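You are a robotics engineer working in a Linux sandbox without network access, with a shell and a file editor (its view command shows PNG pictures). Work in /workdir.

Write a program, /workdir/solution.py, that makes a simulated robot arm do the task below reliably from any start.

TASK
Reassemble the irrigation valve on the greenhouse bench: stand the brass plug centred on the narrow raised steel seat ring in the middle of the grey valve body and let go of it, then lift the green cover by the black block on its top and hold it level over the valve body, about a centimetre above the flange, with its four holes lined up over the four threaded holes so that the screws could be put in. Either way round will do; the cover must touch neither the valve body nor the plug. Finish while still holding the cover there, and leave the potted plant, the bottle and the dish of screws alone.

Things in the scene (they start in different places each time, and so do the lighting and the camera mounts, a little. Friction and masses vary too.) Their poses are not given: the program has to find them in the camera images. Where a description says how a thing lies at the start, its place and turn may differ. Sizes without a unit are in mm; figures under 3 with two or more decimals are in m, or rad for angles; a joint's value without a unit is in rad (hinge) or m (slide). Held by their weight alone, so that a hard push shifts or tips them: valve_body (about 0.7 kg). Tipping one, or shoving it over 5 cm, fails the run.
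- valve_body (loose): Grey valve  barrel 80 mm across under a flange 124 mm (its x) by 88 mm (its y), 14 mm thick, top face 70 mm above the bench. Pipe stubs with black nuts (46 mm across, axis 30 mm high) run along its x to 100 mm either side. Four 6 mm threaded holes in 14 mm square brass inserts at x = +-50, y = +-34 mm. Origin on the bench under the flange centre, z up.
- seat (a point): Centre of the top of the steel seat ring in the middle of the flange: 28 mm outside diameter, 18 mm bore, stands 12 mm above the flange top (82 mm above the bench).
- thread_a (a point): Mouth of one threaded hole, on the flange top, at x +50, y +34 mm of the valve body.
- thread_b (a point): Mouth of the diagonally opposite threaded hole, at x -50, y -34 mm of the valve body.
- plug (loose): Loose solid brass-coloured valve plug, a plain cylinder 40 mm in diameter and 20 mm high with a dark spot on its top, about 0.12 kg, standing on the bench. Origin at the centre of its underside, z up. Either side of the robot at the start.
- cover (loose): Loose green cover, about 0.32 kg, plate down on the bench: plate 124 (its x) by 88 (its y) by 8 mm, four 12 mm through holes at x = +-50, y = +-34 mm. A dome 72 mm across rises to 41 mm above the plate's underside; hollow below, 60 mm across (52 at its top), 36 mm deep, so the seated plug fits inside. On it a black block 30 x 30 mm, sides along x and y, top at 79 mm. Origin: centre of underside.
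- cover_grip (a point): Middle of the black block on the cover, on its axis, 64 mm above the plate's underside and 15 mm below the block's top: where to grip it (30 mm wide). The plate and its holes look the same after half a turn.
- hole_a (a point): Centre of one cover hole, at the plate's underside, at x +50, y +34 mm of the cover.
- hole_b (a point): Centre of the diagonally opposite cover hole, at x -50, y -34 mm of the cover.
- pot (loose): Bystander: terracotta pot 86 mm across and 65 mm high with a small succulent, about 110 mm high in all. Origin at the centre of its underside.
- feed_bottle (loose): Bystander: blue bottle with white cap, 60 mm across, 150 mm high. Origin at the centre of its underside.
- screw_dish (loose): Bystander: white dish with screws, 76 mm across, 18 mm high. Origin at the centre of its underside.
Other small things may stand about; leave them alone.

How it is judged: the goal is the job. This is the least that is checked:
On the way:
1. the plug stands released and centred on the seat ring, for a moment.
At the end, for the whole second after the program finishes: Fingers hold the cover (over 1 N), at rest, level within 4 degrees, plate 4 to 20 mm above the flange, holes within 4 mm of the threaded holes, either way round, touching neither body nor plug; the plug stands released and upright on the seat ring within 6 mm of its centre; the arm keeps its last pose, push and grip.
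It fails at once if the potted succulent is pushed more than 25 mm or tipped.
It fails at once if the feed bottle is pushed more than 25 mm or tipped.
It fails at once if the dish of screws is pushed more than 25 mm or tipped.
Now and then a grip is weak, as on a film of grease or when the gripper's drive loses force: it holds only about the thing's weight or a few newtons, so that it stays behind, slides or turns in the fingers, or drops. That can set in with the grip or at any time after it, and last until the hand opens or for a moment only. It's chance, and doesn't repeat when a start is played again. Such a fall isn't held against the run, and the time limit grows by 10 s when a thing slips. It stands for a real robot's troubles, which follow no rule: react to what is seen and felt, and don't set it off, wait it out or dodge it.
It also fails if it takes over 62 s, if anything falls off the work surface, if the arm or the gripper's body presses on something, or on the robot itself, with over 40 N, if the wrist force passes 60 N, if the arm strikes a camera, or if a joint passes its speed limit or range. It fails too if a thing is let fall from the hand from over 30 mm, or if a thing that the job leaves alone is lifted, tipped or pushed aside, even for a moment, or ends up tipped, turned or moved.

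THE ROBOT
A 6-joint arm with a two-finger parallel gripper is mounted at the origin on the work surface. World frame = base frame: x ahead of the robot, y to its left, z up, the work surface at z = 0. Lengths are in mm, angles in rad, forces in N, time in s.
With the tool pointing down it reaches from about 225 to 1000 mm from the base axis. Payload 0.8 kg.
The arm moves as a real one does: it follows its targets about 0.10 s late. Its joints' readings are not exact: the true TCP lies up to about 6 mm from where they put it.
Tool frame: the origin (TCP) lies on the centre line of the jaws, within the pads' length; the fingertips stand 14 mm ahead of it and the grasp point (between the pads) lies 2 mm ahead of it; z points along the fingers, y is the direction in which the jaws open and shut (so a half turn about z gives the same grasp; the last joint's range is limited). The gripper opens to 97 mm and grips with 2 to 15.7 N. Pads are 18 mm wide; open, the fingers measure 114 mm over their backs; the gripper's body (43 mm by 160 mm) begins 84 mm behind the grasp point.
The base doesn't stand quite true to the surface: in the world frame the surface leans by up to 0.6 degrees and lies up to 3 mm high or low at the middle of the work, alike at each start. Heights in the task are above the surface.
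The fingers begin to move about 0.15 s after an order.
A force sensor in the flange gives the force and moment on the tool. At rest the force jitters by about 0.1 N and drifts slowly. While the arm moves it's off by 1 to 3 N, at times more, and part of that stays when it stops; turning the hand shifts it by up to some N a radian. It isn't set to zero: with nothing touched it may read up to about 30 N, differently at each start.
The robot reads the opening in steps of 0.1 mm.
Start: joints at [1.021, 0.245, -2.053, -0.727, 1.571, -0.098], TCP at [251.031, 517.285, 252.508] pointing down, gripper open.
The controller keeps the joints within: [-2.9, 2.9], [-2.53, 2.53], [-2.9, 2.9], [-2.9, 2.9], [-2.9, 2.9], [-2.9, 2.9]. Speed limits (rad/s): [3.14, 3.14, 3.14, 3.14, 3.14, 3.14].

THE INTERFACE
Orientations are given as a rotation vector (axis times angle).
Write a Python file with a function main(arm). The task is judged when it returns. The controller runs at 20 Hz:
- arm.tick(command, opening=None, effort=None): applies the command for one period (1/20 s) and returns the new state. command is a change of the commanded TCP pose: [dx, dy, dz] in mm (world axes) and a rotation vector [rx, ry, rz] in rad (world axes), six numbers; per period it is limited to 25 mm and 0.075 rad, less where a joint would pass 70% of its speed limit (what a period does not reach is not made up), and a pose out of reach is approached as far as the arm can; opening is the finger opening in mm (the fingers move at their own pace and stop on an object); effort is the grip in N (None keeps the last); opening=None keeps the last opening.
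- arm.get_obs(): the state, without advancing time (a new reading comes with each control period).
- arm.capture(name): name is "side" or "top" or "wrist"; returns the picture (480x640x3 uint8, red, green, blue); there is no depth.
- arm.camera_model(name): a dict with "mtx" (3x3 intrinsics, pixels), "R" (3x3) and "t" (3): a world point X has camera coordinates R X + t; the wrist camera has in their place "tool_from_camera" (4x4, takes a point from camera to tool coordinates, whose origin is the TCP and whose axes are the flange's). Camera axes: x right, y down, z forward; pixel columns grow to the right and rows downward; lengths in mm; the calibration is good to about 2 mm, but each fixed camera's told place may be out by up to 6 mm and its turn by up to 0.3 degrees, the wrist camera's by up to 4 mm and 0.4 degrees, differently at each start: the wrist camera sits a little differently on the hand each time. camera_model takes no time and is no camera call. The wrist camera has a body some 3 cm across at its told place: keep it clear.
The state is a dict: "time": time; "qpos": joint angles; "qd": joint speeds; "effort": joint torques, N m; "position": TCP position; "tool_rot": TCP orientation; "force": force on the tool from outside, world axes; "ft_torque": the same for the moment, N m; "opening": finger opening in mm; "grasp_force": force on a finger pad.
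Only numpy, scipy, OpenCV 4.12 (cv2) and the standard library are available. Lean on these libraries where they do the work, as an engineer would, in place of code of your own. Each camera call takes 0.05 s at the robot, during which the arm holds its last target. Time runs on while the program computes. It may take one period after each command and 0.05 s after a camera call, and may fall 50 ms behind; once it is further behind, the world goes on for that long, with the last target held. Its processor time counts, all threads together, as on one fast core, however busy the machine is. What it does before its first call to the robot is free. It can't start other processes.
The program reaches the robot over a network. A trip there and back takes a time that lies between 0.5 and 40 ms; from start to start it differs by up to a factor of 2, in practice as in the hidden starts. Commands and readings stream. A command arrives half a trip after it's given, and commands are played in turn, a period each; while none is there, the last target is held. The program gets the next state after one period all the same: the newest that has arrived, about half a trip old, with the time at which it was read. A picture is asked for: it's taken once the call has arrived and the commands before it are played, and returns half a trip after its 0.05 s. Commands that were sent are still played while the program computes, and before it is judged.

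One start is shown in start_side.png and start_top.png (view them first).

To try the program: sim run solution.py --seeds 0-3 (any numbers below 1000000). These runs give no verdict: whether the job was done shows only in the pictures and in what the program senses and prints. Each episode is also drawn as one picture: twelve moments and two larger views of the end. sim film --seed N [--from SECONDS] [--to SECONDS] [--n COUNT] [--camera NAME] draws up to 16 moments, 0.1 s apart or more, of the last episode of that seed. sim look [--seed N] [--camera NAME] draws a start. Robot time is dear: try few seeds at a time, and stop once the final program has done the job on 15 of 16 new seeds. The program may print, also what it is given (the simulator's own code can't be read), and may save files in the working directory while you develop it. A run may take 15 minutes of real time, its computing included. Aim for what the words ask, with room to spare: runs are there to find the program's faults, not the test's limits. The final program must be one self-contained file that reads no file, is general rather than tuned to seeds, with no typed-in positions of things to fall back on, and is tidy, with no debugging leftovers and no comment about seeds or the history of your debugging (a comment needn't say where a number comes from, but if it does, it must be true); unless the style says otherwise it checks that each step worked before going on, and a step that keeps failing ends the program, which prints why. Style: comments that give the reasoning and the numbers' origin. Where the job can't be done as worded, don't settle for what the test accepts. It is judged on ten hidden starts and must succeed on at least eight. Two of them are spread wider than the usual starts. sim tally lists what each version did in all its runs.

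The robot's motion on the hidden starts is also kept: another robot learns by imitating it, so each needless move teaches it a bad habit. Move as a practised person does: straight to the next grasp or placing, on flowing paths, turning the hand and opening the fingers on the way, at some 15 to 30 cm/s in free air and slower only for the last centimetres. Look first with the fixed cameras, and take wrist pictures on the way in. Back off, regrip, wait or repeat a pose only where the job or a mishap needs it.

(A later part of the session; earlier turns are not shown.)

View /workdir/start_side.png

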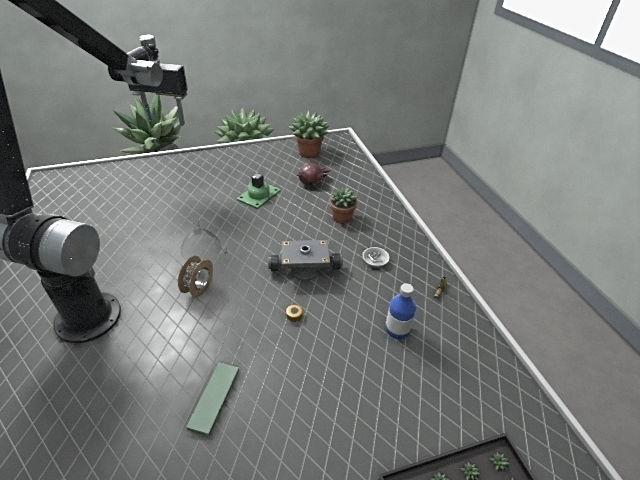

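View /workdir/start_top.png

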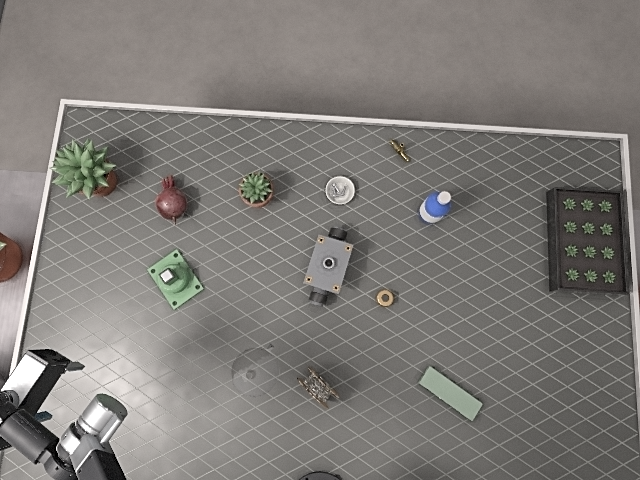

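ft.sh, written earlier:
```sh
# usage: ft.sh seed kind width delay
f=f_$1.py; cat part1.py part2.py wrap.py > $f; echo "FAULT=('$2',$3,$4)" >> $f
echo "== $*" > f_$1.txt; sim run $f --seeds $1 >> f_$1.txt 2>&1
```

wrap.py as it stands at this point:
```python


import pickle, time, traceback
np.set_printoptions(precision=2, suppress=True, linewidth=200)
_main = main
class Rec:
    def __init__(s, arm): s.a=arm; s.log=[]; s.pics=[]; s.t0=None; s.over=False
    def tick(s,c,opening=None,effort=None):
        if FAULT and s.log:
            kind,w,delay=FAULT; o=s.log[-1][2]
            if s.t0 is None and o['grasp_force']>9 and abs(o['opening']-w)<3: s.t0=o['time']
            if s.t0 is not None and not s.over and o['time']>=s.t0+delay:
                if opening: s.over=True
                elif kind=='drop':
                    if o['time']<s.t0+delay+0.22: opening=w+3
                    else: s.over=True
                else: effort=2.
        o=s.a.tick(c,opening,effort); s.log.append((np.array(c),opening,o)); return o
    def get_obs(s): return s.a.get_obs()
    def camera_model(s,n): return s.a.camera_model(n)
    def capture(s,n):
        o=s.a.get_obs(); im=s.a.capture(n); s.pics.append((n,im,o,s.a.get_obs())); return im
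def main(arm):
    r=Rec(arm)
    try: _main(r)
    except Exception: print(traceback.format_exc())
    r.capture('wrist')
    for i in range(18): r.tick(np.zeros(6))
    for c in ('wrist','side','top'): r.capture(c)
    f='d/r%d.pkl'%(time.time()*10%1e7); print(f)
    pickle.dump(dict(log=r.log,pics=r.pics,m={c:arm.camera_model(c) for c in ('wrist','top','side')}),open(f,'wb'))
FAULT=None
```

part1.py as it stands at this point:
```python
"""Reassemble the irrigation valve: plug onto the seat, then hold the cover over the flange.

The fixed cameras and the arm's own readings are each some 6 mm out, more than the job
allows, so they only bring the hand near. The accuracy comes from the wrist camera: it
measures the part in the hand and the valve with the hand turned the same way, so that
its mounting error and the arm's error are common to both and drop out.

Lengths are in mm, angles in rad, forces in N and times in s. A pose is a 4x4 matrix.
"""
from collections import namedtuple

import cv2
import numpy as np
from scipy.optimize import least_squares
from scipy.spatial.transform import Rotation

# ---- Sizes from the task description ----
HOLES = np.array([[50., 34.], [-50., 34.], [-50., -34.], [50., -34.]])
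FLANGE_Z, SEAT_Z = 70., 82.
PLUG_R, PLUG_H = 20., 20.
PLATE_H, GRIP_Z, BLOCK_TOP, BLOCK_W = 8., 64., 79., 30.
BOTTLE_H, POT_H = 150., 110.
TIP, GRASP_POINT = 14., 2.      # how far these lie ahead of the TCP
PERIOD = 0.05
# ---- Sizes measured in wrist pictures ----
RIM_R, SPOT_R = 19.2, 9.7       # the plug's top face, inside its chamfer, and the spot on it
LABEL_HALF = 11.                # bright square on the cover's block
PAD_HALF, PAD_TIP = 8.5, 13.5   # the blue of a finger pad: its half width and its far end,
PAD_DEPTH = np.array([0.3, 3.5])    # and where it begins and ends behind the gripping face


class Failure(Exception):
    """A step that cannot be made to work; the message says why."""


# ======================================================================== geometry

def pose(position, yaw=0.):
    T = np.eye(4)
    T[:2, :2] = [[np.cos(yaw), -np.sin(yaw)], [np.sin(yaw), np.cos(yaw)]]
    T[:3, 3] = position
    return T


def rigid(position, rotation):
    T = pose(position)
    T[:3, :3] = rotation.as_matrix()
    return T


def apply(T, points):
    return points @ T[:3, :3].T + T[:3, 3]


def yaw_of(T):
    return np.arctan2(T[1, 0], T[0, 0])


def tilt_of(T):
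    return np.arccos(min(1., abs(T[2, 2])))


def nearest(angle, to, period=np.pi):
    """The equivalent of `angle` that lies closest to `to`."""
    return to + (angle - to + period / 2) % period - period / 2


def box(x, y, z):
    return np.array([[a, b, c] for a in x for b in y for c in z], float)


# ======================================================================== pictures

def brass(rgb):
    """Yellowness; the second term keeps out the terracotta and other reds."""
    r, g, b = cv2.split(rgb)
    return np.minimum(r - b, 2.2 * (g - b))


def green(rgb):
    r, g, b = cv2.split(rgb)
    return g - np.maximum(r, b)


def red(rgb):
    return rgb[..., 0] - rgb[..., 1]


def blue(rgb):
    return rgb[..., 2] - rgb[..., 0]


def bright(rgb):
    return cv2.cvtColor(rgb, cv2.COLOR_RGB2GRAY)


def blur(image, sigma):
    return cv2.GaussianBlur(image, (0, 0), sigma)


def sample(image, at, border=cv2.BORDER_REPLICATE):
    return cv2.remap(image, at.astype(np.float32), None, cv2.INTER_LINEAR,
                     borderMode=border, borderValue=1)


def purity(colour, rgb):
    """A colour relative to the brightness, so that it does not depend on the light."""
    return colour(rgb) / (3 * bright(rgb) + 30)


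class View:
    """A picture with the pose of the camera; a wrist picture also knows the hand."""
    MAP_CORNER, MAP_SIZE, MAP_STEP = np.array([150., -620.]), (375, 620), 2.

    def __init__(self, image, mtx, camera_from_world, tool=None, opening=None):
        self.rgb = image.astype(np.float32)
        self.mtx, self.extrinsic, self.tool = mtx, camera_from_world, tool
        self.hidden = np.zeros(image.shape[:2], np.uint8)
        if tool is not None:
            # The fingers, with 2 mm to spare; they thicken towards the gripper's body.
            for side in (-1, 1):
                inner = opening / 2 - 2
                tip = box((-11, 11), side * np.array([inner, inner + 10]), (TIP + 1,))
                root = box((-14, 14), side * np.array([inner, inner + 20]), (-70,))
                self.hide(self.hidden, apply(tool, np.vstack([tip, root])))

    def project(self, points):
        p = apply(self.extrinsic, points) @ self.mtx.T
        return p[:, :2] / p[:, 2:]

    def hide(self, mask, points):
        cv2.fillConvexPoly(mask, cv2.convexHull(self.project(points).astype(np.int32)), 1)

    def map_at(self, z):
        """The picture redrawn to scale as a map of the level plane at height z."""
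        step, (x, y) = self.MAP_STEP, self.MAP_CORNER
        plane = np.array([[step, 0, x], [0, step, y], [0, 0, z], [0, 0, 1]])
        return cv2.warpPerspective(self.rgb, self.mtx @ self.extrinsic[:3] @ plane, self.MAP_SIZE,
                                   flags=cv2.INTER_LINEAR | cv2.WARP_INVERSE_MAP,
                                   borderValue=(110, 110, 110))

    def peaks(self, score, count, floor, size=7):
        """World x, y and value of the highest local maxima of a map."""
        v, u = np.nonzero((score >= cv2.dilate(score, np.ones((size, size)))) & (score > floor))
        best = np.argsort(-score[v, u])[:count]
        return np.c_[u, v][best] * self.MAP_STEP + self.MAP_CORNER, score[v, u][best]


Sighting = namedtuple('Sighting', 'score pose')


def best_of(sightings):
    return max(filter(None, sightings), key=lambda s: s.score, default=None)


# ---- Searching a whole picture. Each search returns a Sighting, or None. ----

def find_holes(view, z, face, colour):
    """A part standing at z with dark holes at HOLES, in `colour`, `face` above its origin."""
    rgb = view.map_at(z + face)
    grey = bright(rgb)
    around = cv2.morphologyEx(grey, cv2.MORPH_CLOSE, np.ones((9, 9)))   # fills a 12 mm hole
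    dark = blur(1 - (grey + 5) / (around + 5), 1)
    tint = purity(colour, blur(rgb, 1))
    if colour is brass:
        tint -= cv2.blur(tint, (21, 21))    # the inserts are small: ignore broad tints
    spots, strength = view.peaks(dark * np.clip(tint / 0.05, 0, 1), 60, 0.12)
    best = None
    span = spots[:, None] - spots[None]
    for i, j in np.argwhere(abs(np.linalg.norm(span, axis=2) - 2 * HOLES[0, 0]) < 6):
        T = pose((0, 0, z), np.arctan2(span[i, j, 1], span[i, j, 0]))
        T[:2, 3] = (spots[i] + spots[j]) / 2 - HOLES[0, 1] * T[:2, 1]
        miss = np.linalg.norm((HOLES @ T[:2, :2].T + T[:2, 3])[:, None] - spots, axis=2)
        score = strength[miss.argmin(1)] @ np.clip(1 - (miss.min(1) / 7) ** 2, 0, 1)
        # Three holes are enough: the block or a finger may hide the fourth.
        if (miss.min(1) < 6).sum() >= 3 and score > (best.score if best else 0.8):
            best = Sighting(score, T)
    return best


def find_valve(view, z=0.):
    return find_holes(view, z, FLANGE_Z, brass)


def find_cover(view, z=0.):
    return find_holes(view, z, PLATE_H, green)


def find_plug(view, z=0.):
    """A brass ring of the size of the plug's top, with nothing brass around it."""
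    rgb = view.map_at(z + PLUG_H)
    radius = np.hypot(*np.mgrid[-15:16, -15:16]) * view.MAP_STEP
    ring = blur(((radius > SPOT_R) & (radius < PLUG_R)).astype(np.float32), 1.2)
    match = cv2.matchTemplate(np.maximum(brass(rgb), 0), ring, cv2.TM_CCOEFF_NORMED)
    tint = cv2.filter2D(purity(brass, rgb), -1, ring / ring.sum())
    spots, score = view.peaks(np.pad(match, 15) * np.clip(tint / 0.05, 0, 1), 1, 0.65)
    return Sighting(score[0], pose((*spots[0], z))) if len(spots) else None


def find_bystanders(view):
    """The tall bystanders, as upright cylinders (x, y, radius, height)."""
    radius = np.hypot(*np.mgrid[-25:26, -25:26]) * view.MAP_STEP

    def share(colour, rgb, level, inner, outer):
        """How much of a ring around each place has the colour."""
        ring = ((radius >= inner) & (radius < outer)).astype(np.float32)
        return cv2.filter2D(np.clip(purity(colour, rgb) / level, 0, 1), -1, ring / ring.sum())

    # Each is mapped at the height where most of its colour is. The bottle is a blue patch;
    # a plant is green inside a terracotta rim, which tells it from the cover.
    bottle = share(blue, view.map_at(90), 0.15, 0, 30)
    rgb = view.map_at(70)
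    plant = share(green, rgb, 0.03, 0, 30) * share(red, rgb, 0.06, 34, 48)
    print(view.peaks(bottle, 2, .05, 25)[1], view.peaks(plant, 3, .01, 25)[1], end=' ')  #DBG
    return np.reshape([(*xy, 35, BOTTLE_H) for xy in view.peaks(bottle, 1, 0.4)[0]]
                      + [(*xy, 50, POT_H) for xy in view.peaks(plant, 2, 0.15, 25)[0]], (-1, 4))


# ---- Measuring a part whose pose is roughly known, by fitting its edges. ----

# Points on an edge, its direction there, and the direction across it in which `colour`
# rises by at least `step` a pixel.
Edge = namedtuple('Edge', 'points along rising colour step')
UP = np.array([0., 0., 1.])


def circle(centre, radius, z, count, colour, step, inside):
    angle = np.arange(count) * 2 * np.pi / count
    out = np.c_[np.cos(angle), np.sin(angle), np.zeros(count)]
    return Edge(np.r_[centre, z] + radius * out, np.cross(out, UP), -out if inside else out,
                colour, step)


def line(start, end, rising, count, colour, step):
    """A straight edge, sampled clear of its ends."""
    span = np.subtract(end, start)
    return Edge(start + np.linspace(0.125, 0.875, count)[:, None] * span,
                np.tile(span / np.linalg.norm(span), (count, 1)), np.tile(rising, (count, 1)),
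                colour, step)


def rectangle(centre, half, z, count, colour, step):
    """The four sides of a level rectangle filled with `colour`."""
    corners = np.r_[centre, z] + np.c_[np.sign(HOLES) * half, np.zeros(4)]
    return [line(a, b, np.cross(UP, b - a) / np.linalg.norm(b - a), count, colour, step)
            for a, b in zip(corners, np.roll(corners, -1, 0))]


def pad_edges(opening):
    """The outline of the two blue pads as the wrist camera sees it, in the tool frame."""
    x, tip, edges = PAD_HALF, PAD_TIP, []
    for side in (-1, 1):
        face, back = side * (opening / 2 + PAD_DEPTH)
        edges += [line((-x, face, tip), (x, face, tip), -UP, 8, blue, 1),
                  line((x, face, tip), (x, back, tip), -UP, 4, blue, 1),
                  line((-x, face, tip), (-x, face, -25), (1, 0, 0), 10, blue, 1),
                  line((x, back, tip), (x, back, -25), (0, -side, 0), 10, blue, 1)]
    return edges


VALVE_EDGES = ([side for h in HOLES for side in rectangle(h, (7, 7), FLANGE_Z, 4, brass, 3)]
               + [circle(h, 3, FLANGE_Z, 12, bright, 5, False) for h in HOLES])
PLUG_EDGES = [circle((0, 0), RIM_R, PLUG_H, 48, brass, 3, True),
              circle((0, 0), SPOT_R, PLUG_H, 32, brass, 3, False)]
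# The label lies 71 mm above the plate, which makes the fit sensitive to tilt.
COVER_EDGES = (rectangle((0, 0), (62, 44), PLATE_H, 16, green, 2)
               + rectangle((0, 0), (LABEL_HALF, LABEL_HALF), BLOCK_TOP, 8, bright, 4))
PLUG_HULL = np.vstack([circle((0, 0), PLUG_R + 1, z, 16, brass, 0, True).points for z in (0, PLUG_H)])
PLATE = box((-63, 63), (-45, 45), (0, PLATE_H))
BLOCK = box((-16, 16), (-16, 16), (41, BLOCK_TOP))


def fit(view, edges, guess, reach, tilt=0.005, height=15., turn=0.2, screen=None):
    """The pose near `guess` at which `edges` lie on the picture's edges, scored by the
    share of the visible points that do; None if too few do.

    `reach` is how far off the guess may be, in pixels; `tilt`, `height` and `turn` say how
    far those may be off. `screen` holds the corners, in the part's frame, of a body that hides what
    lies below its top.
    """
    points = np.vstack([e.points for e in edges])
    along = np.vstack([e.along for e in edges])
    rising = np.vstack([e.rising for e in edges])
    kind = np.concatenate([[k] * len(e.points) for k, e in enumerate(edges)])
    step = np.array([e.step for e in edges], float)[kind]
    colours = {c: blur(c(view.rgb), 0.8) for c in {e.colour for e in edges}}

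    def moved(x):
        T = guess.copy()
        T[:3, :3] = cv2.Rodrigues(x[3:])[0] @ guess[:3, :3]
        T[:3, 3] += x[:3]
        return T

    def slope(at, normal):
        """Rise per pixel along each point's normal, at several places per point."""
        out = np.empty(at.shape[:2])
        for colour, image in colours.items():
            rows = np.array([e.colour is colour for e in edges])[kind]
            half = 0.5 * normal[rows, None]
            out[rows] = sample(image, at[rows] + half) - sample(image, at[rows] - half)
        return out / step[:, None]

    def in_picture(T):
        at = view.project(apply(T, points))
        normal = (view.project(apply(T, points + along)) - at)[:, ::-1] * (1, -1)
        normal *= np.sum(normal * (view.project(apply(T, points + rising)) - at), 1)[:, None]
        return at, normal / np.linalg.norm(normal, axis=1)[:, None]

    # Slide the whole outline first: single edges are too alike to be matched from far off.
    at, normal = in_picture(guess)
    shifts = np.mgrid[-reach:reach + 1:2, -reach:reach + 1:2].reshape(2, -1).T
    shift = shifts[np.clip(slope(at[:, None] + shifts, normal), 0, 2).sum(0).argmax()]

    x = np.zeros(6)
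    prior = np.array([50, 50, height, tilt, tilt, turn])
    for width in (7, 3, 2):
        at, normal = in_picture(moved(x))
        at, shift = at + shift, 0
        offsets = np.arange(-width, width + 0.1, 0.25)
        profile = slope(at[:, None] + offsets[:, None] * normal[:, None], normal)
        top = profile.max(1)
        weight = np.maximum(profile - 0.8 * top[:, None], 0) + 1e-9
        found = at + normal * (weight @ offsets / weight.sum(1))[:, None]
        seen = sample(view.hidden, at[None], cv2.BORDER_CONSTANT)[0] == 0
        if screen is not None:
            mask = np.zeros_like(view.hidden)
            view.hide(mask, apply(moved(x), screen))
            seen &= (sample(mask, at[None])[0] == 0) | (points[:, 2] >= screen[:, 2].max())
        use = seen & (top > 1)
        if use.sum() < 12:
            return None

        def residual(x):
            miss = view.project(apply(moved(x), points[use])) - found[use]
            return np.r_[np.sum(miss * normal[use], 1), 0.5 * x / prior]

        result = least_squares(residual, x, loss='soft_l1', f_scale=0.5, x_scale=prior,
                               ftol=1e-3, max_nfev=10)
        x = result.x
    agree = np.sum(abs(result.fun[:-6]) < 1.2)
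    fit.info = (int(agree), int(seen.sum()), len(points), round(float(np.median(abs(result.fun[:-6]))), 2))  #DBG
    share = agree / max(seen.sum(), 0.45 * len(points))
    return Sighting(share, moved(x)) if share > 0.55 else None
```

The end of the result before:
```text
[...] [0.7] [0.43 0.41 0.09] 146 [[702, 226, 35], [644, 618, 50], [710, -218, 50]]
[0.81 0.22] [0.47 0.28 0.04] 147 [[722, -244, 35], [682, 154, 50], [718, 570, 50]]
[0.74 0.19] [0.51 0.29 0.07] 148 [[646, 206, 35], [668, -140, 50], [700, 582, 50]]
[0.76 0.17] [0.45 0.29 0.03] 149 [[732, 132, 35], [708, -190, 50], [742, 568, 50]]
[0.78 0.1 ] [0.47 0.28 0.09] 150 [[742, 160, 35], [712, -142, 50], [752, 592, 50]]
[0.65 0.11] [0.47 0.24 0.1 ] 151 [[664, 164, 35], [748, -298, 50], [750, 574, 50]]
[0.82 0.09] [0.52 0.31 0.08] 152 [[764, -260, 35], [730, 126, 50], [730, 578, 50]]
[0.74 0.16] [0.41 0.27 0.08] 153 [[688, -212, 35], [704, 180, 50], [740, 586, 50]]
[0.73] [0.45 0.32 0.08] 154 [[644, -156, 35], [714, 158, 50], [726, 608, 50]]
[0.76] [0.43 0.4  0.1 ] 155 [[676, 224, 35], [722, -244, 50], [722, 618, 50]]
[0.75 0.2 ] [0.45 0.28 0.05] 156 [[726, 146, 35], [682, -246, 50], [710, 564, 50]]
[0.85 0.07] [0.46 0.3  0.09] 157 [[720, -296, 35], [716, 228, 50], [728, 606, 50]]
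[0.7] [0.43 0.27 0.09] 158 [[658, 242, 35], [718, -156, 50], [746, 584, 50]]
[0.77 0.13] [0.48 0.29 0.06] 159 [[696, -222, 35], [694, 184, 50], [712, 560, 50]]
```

```bash
cd /workdir; sed -i '/view.peaks(bottle, 2, .05/d; s/view.peaks(plant, 2, 0.15, 25)/view.peaks(plant, 3, 0.15, 25)/' part1.py; python3 - <<'E'
s=open('wrap.py').read()
s=s.replace("            if s.t0 is not None and not s.over and","""            if o['grasp_force']>9 and abs(o['opening']-39)<3: s.seat=o['position'][:2]
            if delay<0:
                if s.t0 is not None and s.t1 is None and np.linalg.norm(o['position'][:2]-s.seat)<-delay: s.t1=o['time']
                delay=99 if s.t1 is None else s.t1-s.t0
            if s.t0 is not None and not s.over and""").replace("s.t0=None;","s.t0=s.t1=None;")
open('wrap.py','w').write(s)
E
mv d/r* d/old; cat part1.py part2.py wrap.py > dev.py; sim run dev.py --seeds 137,124 | grep -v -e 'valve \[' -e 'held \['; sh ft.sh 106 drop 30 -75; sh ft.sh 135 drop 30 -30;  cat f_106.txt f_135.txt| grep -v -e 'held \[' -e pads
```

```text
seed 137: ran (16.61 s, 0.1 s of it while the program computed)
  peaks (forces smoothed over 0.04 s; joint_speed as a share of its limit): {'wrist_N': 11.03, 'joint_speed': 0.28}
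  printed:
    pads [3.67 1.13 0.73] (64, 64, 64, 0.28)
    travel (149.0, 200, 0) 95 20
    pick [ 430. -276.    0.] [ 440.77 -282.76    5.52] (78, 80, 80, 0.32)
    travel (np.float64(139.51599479041994), 102.0, 50) 34 20
    held plug [ 0.58 -0.12 20.38] [ 0.15  0.32 21.33] (58, 62, 80, 0.48)
    touch True [-0.9   0.76 -2.12] [-1.08 -0.44  0.  ]
      8.0 s  the plug stands 0.8 mm from the centre of the seat
    [-0.62  0.56  0.79] (79, 80, 80, 0.46)
    travel (149.0, np.float64(138.98862322554857), 0) 34 20
    pick [587.34 152.45   5.52] [585.89 159.02   3.52] (96, 96, 96, 0.1)
    room 100.0
    travel (np.float64(198.1030683434676), 148.0, -25) 27 20
     14.0 s  the cover is held 11.7 mm above the flange, its holes within 0.6 mm
    d/r2155477.pkl
seed 124: ran (16.87 s, 0.08 s of it while the program computed)
  peaks (forces smoothed over 0.04 s; joint_speed as a share of its limit): {'wrist_N': 8.37, 'joint_speed': 0.23}
  printed:
    pads [-2.62 -0.    1.56] (64, 64, 64, 0.18)
    travel (149.0, 200, 0) 100 20
    pick [ 558. -284.    0.] [ 553.68 -286.47    5.77] (79, 80, 80, 0.36)
    travel (np.float64(139.77227982112476), 102.0, 0) 61 20
    held plug [ 0.32  1.05 19.91] [ 0.79  0.51 19.25] (54, 61, 80, 0.47)
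    touch True [-1.48  0.23 -2.16] [-1.95 -0.82  0.  ]
      8.7 s  the plug stands 1.5 mm from the centre of the seat
    [-1.47  0.37  0.34] (77, 80, 80, 0.49)
    travel (149.0, np.float64(136.0255753342368), 50) 21 20
    pick [557.93 370.69   5.77] [555.64 378.66   1.94] (96, 96, 96, 0.14)
    room 100.0
    travel (np.float64(196.7939120366256), 148.0, -80) 14 12
     14.3 s  the cover is held 11.7 mm above the flange, its holes within 0.8 mm
    d/r2155478.pkl
seed 124 drawn, picture: /workdir/pics/film_37_124.png
seed 137 drawn, picture: /workdir/pics/film_37_137.png
2 run
== 106 drop 30 -75
seed 106: ran (18.11 s, 0.4 s of it while the program computed)
  peaks (forces smoothed over 0.04 s; joint_speed as a share of its limit): {'wrist_N': 7.56, 'joint_speed': 0.31}
  printed:
    travel (149.0, 200, 0) 100 20
    pick [ 392. -340.    0.] [ 397.4  -341.48    5.2 ] (77, 80, 80, 0.35)
    travel (np.float64(139.20476148083503), 102.0, 0) 100 20
    held plug [-0.06  0.57 20.35] [ 0.24  0.43 20.65] (56, 62, 80, 0.5)
    valve [627.01   2.55   5.2 ] [627.36   7.96   3.87] (55, 60, 112, 0.25)
    touch True [-1.23  0.53 -2.03] [-2.38 -0.41  0.  ]
    valve [627.36   7.96   3.87] [627.68   8.02   3.55] (93, 96, 112, 0.25)
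      8.7 s  the plug stands 1.1 mm from the centre of the seat
    [-1.03  0.28  0.82] (78, 80, 80, 0.52)
    travel (149.0, np.float64(137.49548331969825), 0) 73 20
    pick [629.88 130.96   5.2 ] [630.69 137.5    4.1 ] (96, 96, 96, 0.14)
    room 17.501340403119258
    travel (np.float64(197.03127588688682), 148.0, 0) 11 9
     12.1 s  the grip on the cover is weak; setting it down to regrip
     12.5 s  cover: it slipped out of the fingers
    travel (np.float64(174.25327991859942), 200, 0) 100 20
    search wrist None
    search top None
    travel (np.float64(280.0), 200, 0) 100 20
    search top None
    search wrist None
    search side None
    Stopped: the cover is nowhere to be seen standing flat
    d/r2156018.pkl
seed 106 drawn, picture: /workdir/pics/film_38_106.png
1 run
== 135 drop 30 -30
seed 135: ran (32.57 s, 0.34 s of it while the program computed)
  peaks (forces smoothed over 0.04 s; joint_speed as a share of its limit): {'wrist_N': 15.21, 'joint_speed': 0.54}
  printed:
    travel (149.0, 200, 0) 100 20
    pick [ 548. -176.    0.] [ 555.71 -173.59    5.27] (73, 80, 80, 0.31)
    travel (np.float64(139.2691322820645), 102.0, 0) 75 20
    held plug [-0.34  0.44 20.22] [ 0.32  0.57 19.95] (55, 61, 80, 0.47)
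    valve [469.46  -0.72   5.27] [470.32   0.4    2.4 ] (64, 67, 112, 0.24)
    touch True [ 0.09  0.34 -1.4 ] [-0.29 -0.45  0.  ]
    valve [470.32   0.4    2.4 ] [470.23   0.69   2.36] (93, 94, 112, 0.2)
      7.3 s  the plug stands 0.9 mm from the centre of the seat
    [ 0.64 -0.61  1.22] (76, 80, 80, 0.49)
    travel (149.0, np.float64(135.94835496662603), 0) 100 20
    pick [473.43 130.27   5.27] [475.32 133.52   2.94] (93, 93, 96, 0.13)
    room 2.7791997602704583
    travel (np.float64(196.18970230378295), 148.0, 0) 100 20
     11.5 s  the grip on the cover is weak; setting it down to regrip
     11.9 s  cover: it slipped out of the fingers
    travel (np.float64(174.0846311443848), 200, 0) 100 20
    search wrist (np.float64(1.9142091384038464), array([460.96,  12.98,  70.  ]))
    travel (np.float64(198.0), 200, 0) 100 20
    pick [460.96  12.98  70.  ] [464.54  12.83  73.42] (92, 92, 96, 0.12)
    travel (np.float64(196.8901563098131), np.float64(186.8901563098131), 0) 100 20
    valve [470.23   0.69   2.36] [467.29   3.14   3.52] (111, 112, 112, 0.16)
    travel (np.float64(198.7136854087373), np.float64(188.7136854087373), 0) 100 20
    touch True [ 4.11  0.95 10.57] [-0.12 -0.41  0.  ]
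    travel (np.float64(152.52196966812792), np.float64(117.0971432395734), 0) 100 20
    valve [467.29   3.14   3.52] [467.07   2.06   2.64] (96, 96, 112, 0.2)
     19.5 s  plug: it is not on the seat
    travel (np.float64(152.52196966812787), np.float64(182.52196966812787), 0) 100 20
    search wrist (np.float32(0.79194117), array([412.,  86.,   0.]))
    travel (149.0, np.float64(182.52196966812787), 0) 100 20
    pick [412.  86.   0.] [410.76  86.78  -0.65] (37, 48, 48, 0.18)
     21.3 s  note: the plug has landed spot down and will be seated that way up
    travel (np.float64(136.64381875674246), 102.0, 0) 100 20
    held plug [ 0.65  1.53 20.63] None (21, 29, 48, 0.47)
    valve [467.07   2.06   2.64] [466.88   2.21   2.56] (75, 76, 112, 0.17)
    touch True [-1.66 -0.05 -4.25] [-0.78 -0.45  0.  ]
    valve [466.88   2.21   2.56] [467.03   1.9    2.21] (87, 89, 112, 0.19)
     25.1 s  the plug stands 1.6 mm from the centre of the seat
    [0.12 1.63 0.25] (41, 48, 48, 0.29)
    travel (149.0, np.float64(133.9445743563424), 0) 100 20
    pick [473.43 130.27   5.27] [465.62 142.98   2.94] (96, 96, 96, 0.15)
    room 10.48520401358121
    travel (np.float64(196.0497885799141), 148.0, 0) 100 20
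     30.0 s  the cover is held 11.6 mm above the flange, its holes within 0.6 mm
    d/r2156867.pkl
seed 135 drawn, picture: /workdir/pics/film_39_135.png
1 run
```

View /workdir/pics/film_38_106.png

View /workdir/pics/film_37_124.png

```bash
cd /workdir; python3 - <<'E'
import pickle,cv2,numpy as np
D=pickle.load(open('d/r2156867.pkl','rb'))
I=[cv2.putText(p[1][20:440,80:560,::-1].copy(),'%.1f'%p[3]['time'],(5,25),0,.8,(0,0,255),2) for p in D['pics'] if p[0]=='wrist' and 11<p[3]['time']<26]
I+=[I[0]*0]*(-len(I)%4)
cv2.imwrite('m.png',np.vstack([np.hstack(I[i:i+4]) for i in range(0,len(I),4)]))
E
```

View /workdir/m.png

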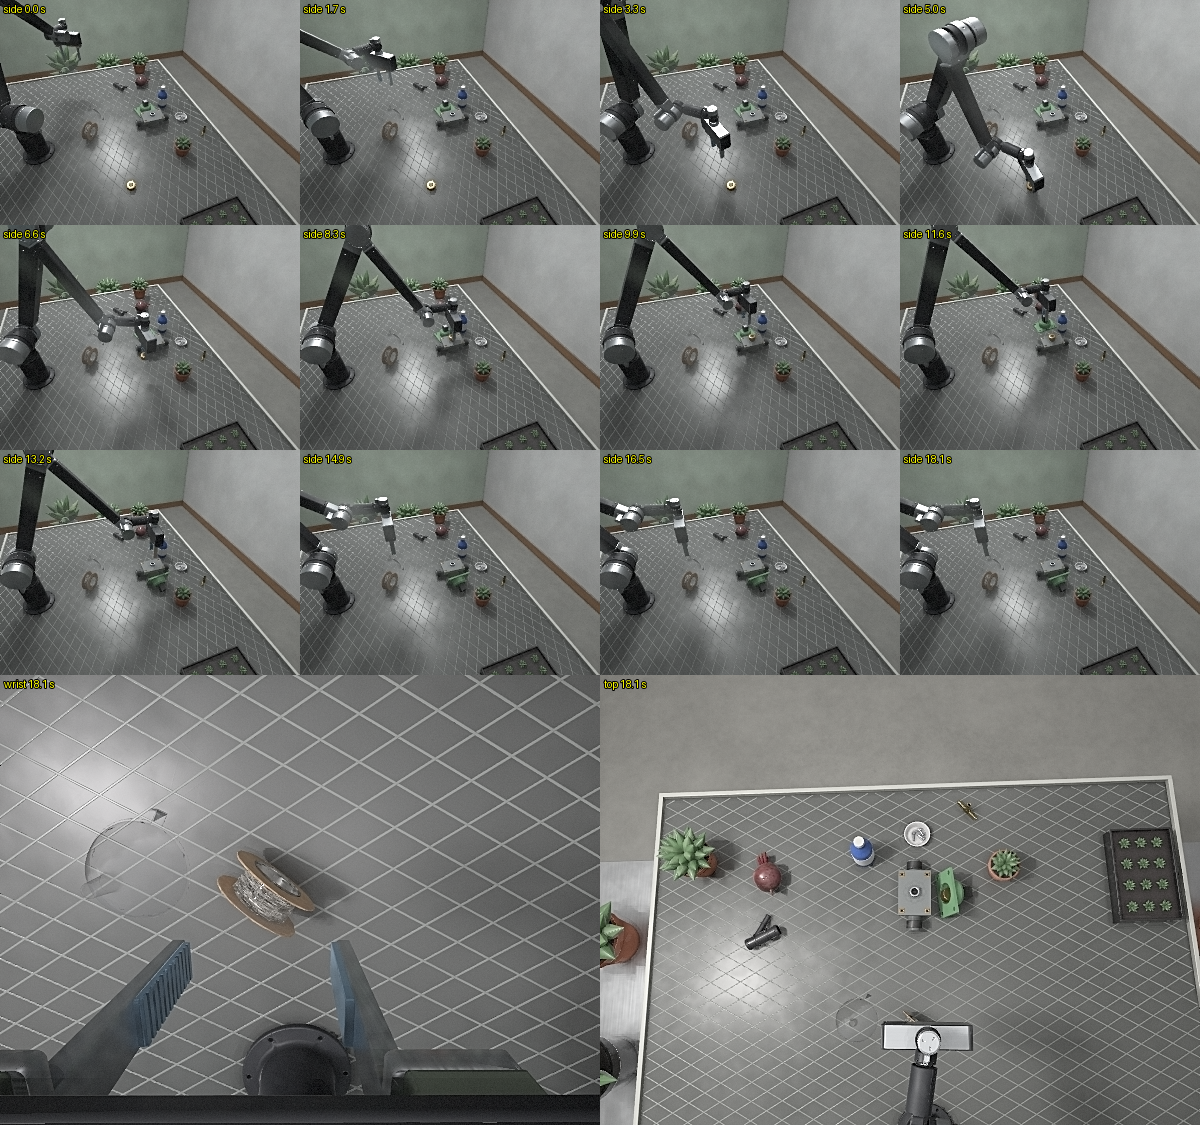

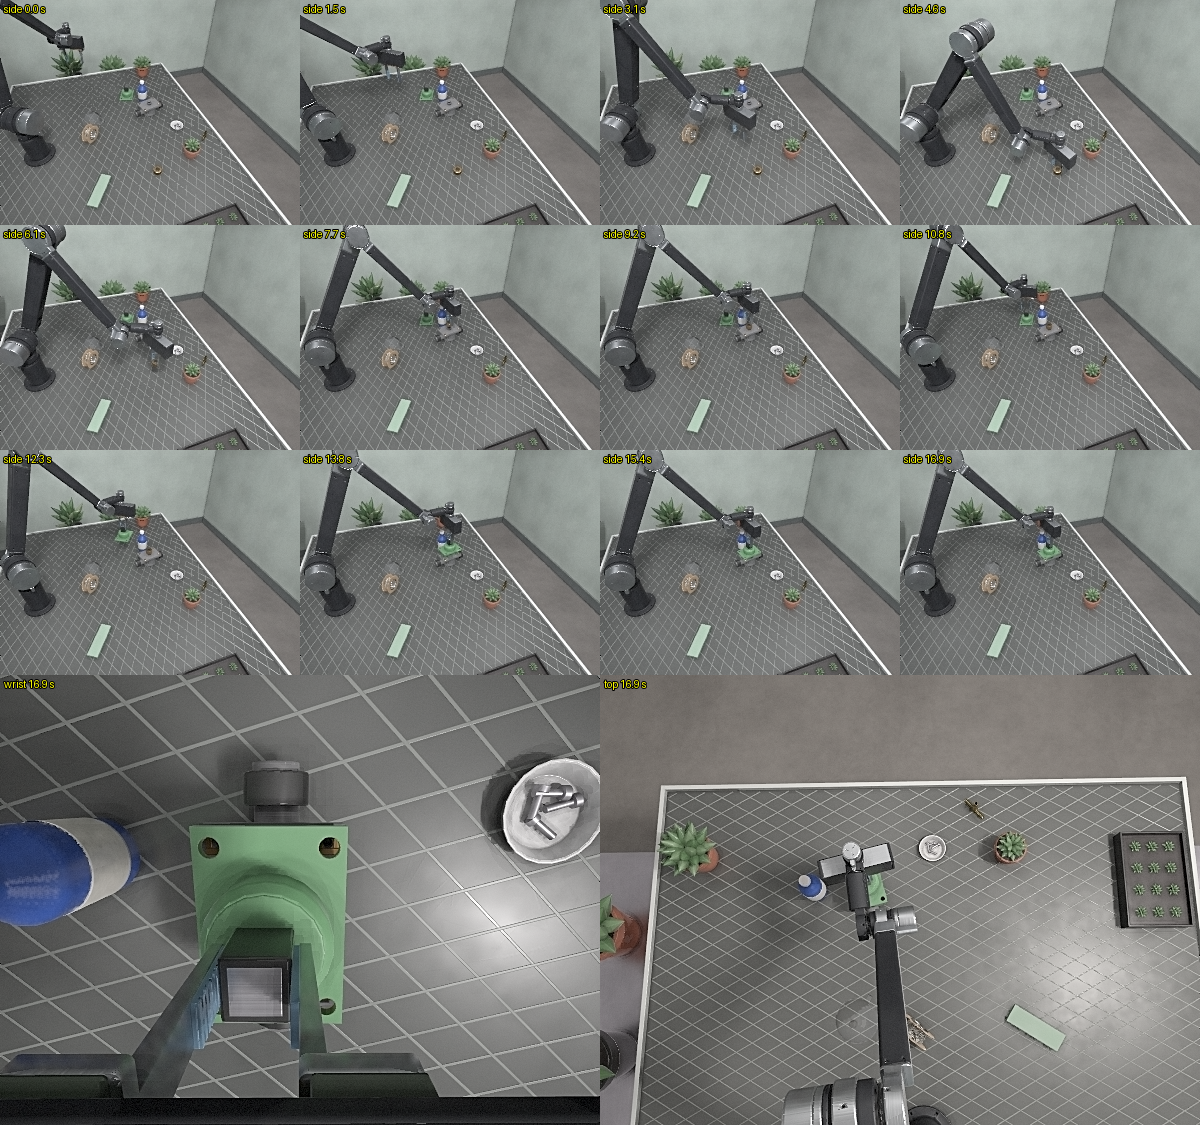

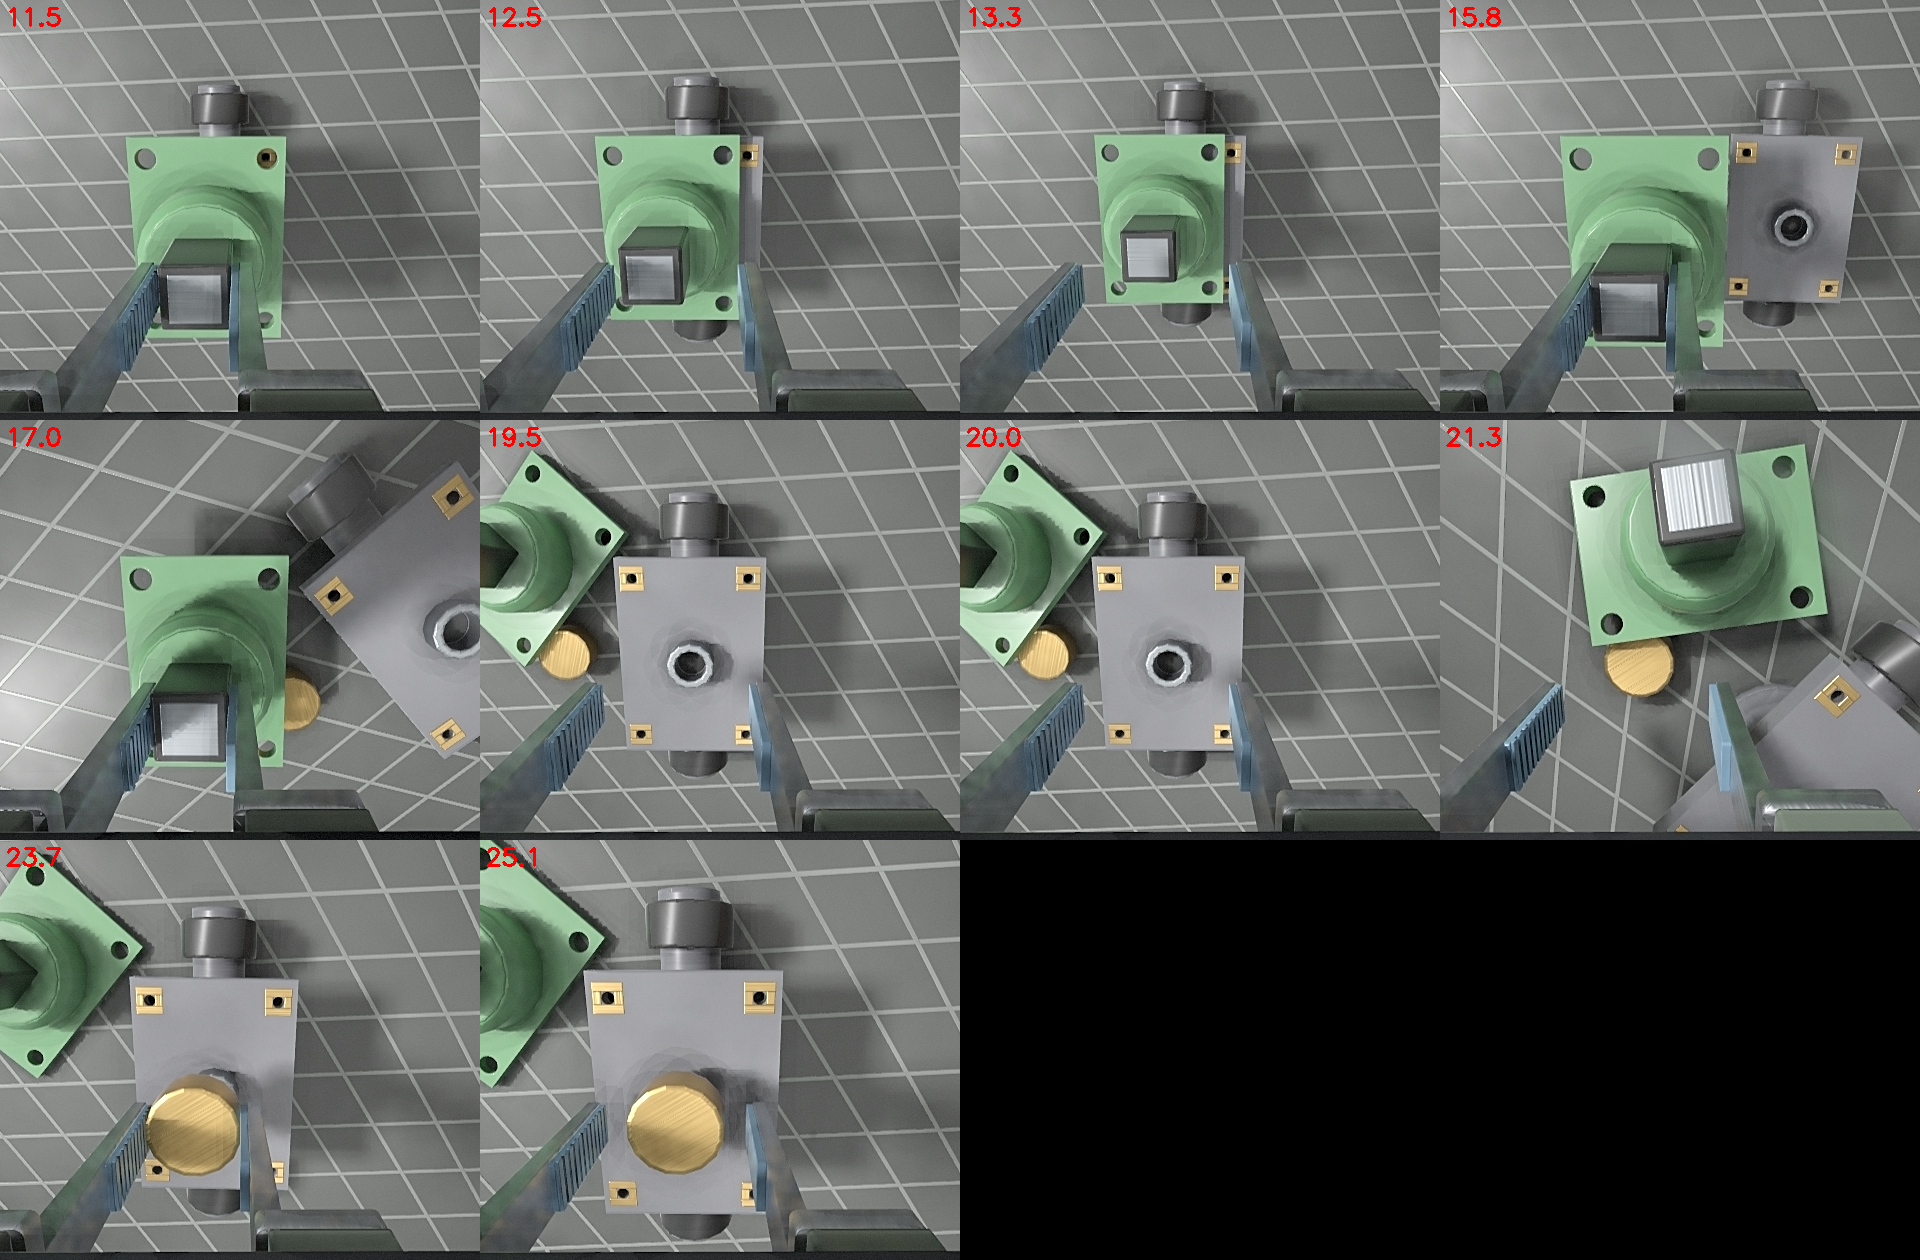

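```bash
cd /workdir; sim film --seed 135 --from 11.3 --to 15.8 --n 16 --camera side; python3 - <<'E'
import cv2,glob,os
f=max(glob.glob('pics/part*135*'),key=os.path.getmtime);im=cv2.imread(f);print(im.shape)
H,W=im.shape[0]//4,im.shape[1]//4
import numpy as np
T=[cv2.resize(im[r*H+int(.2*H):r*H+int(.75*H),c*W+int(.25*W):c*W+int(.65*W)],(480,480),interpolation=cv2.INTER_CUBIC) for r in range(4) for c in range(4)]
cv2.imwrite('m.png',np.vstack([np.hstack(T[i:i+4]) for i in range(0,16,4)]))
E
```

View /workdir/m.png

```text
picture: /workdir/pics/part_1_135.png
(900, 1200, 3)
```

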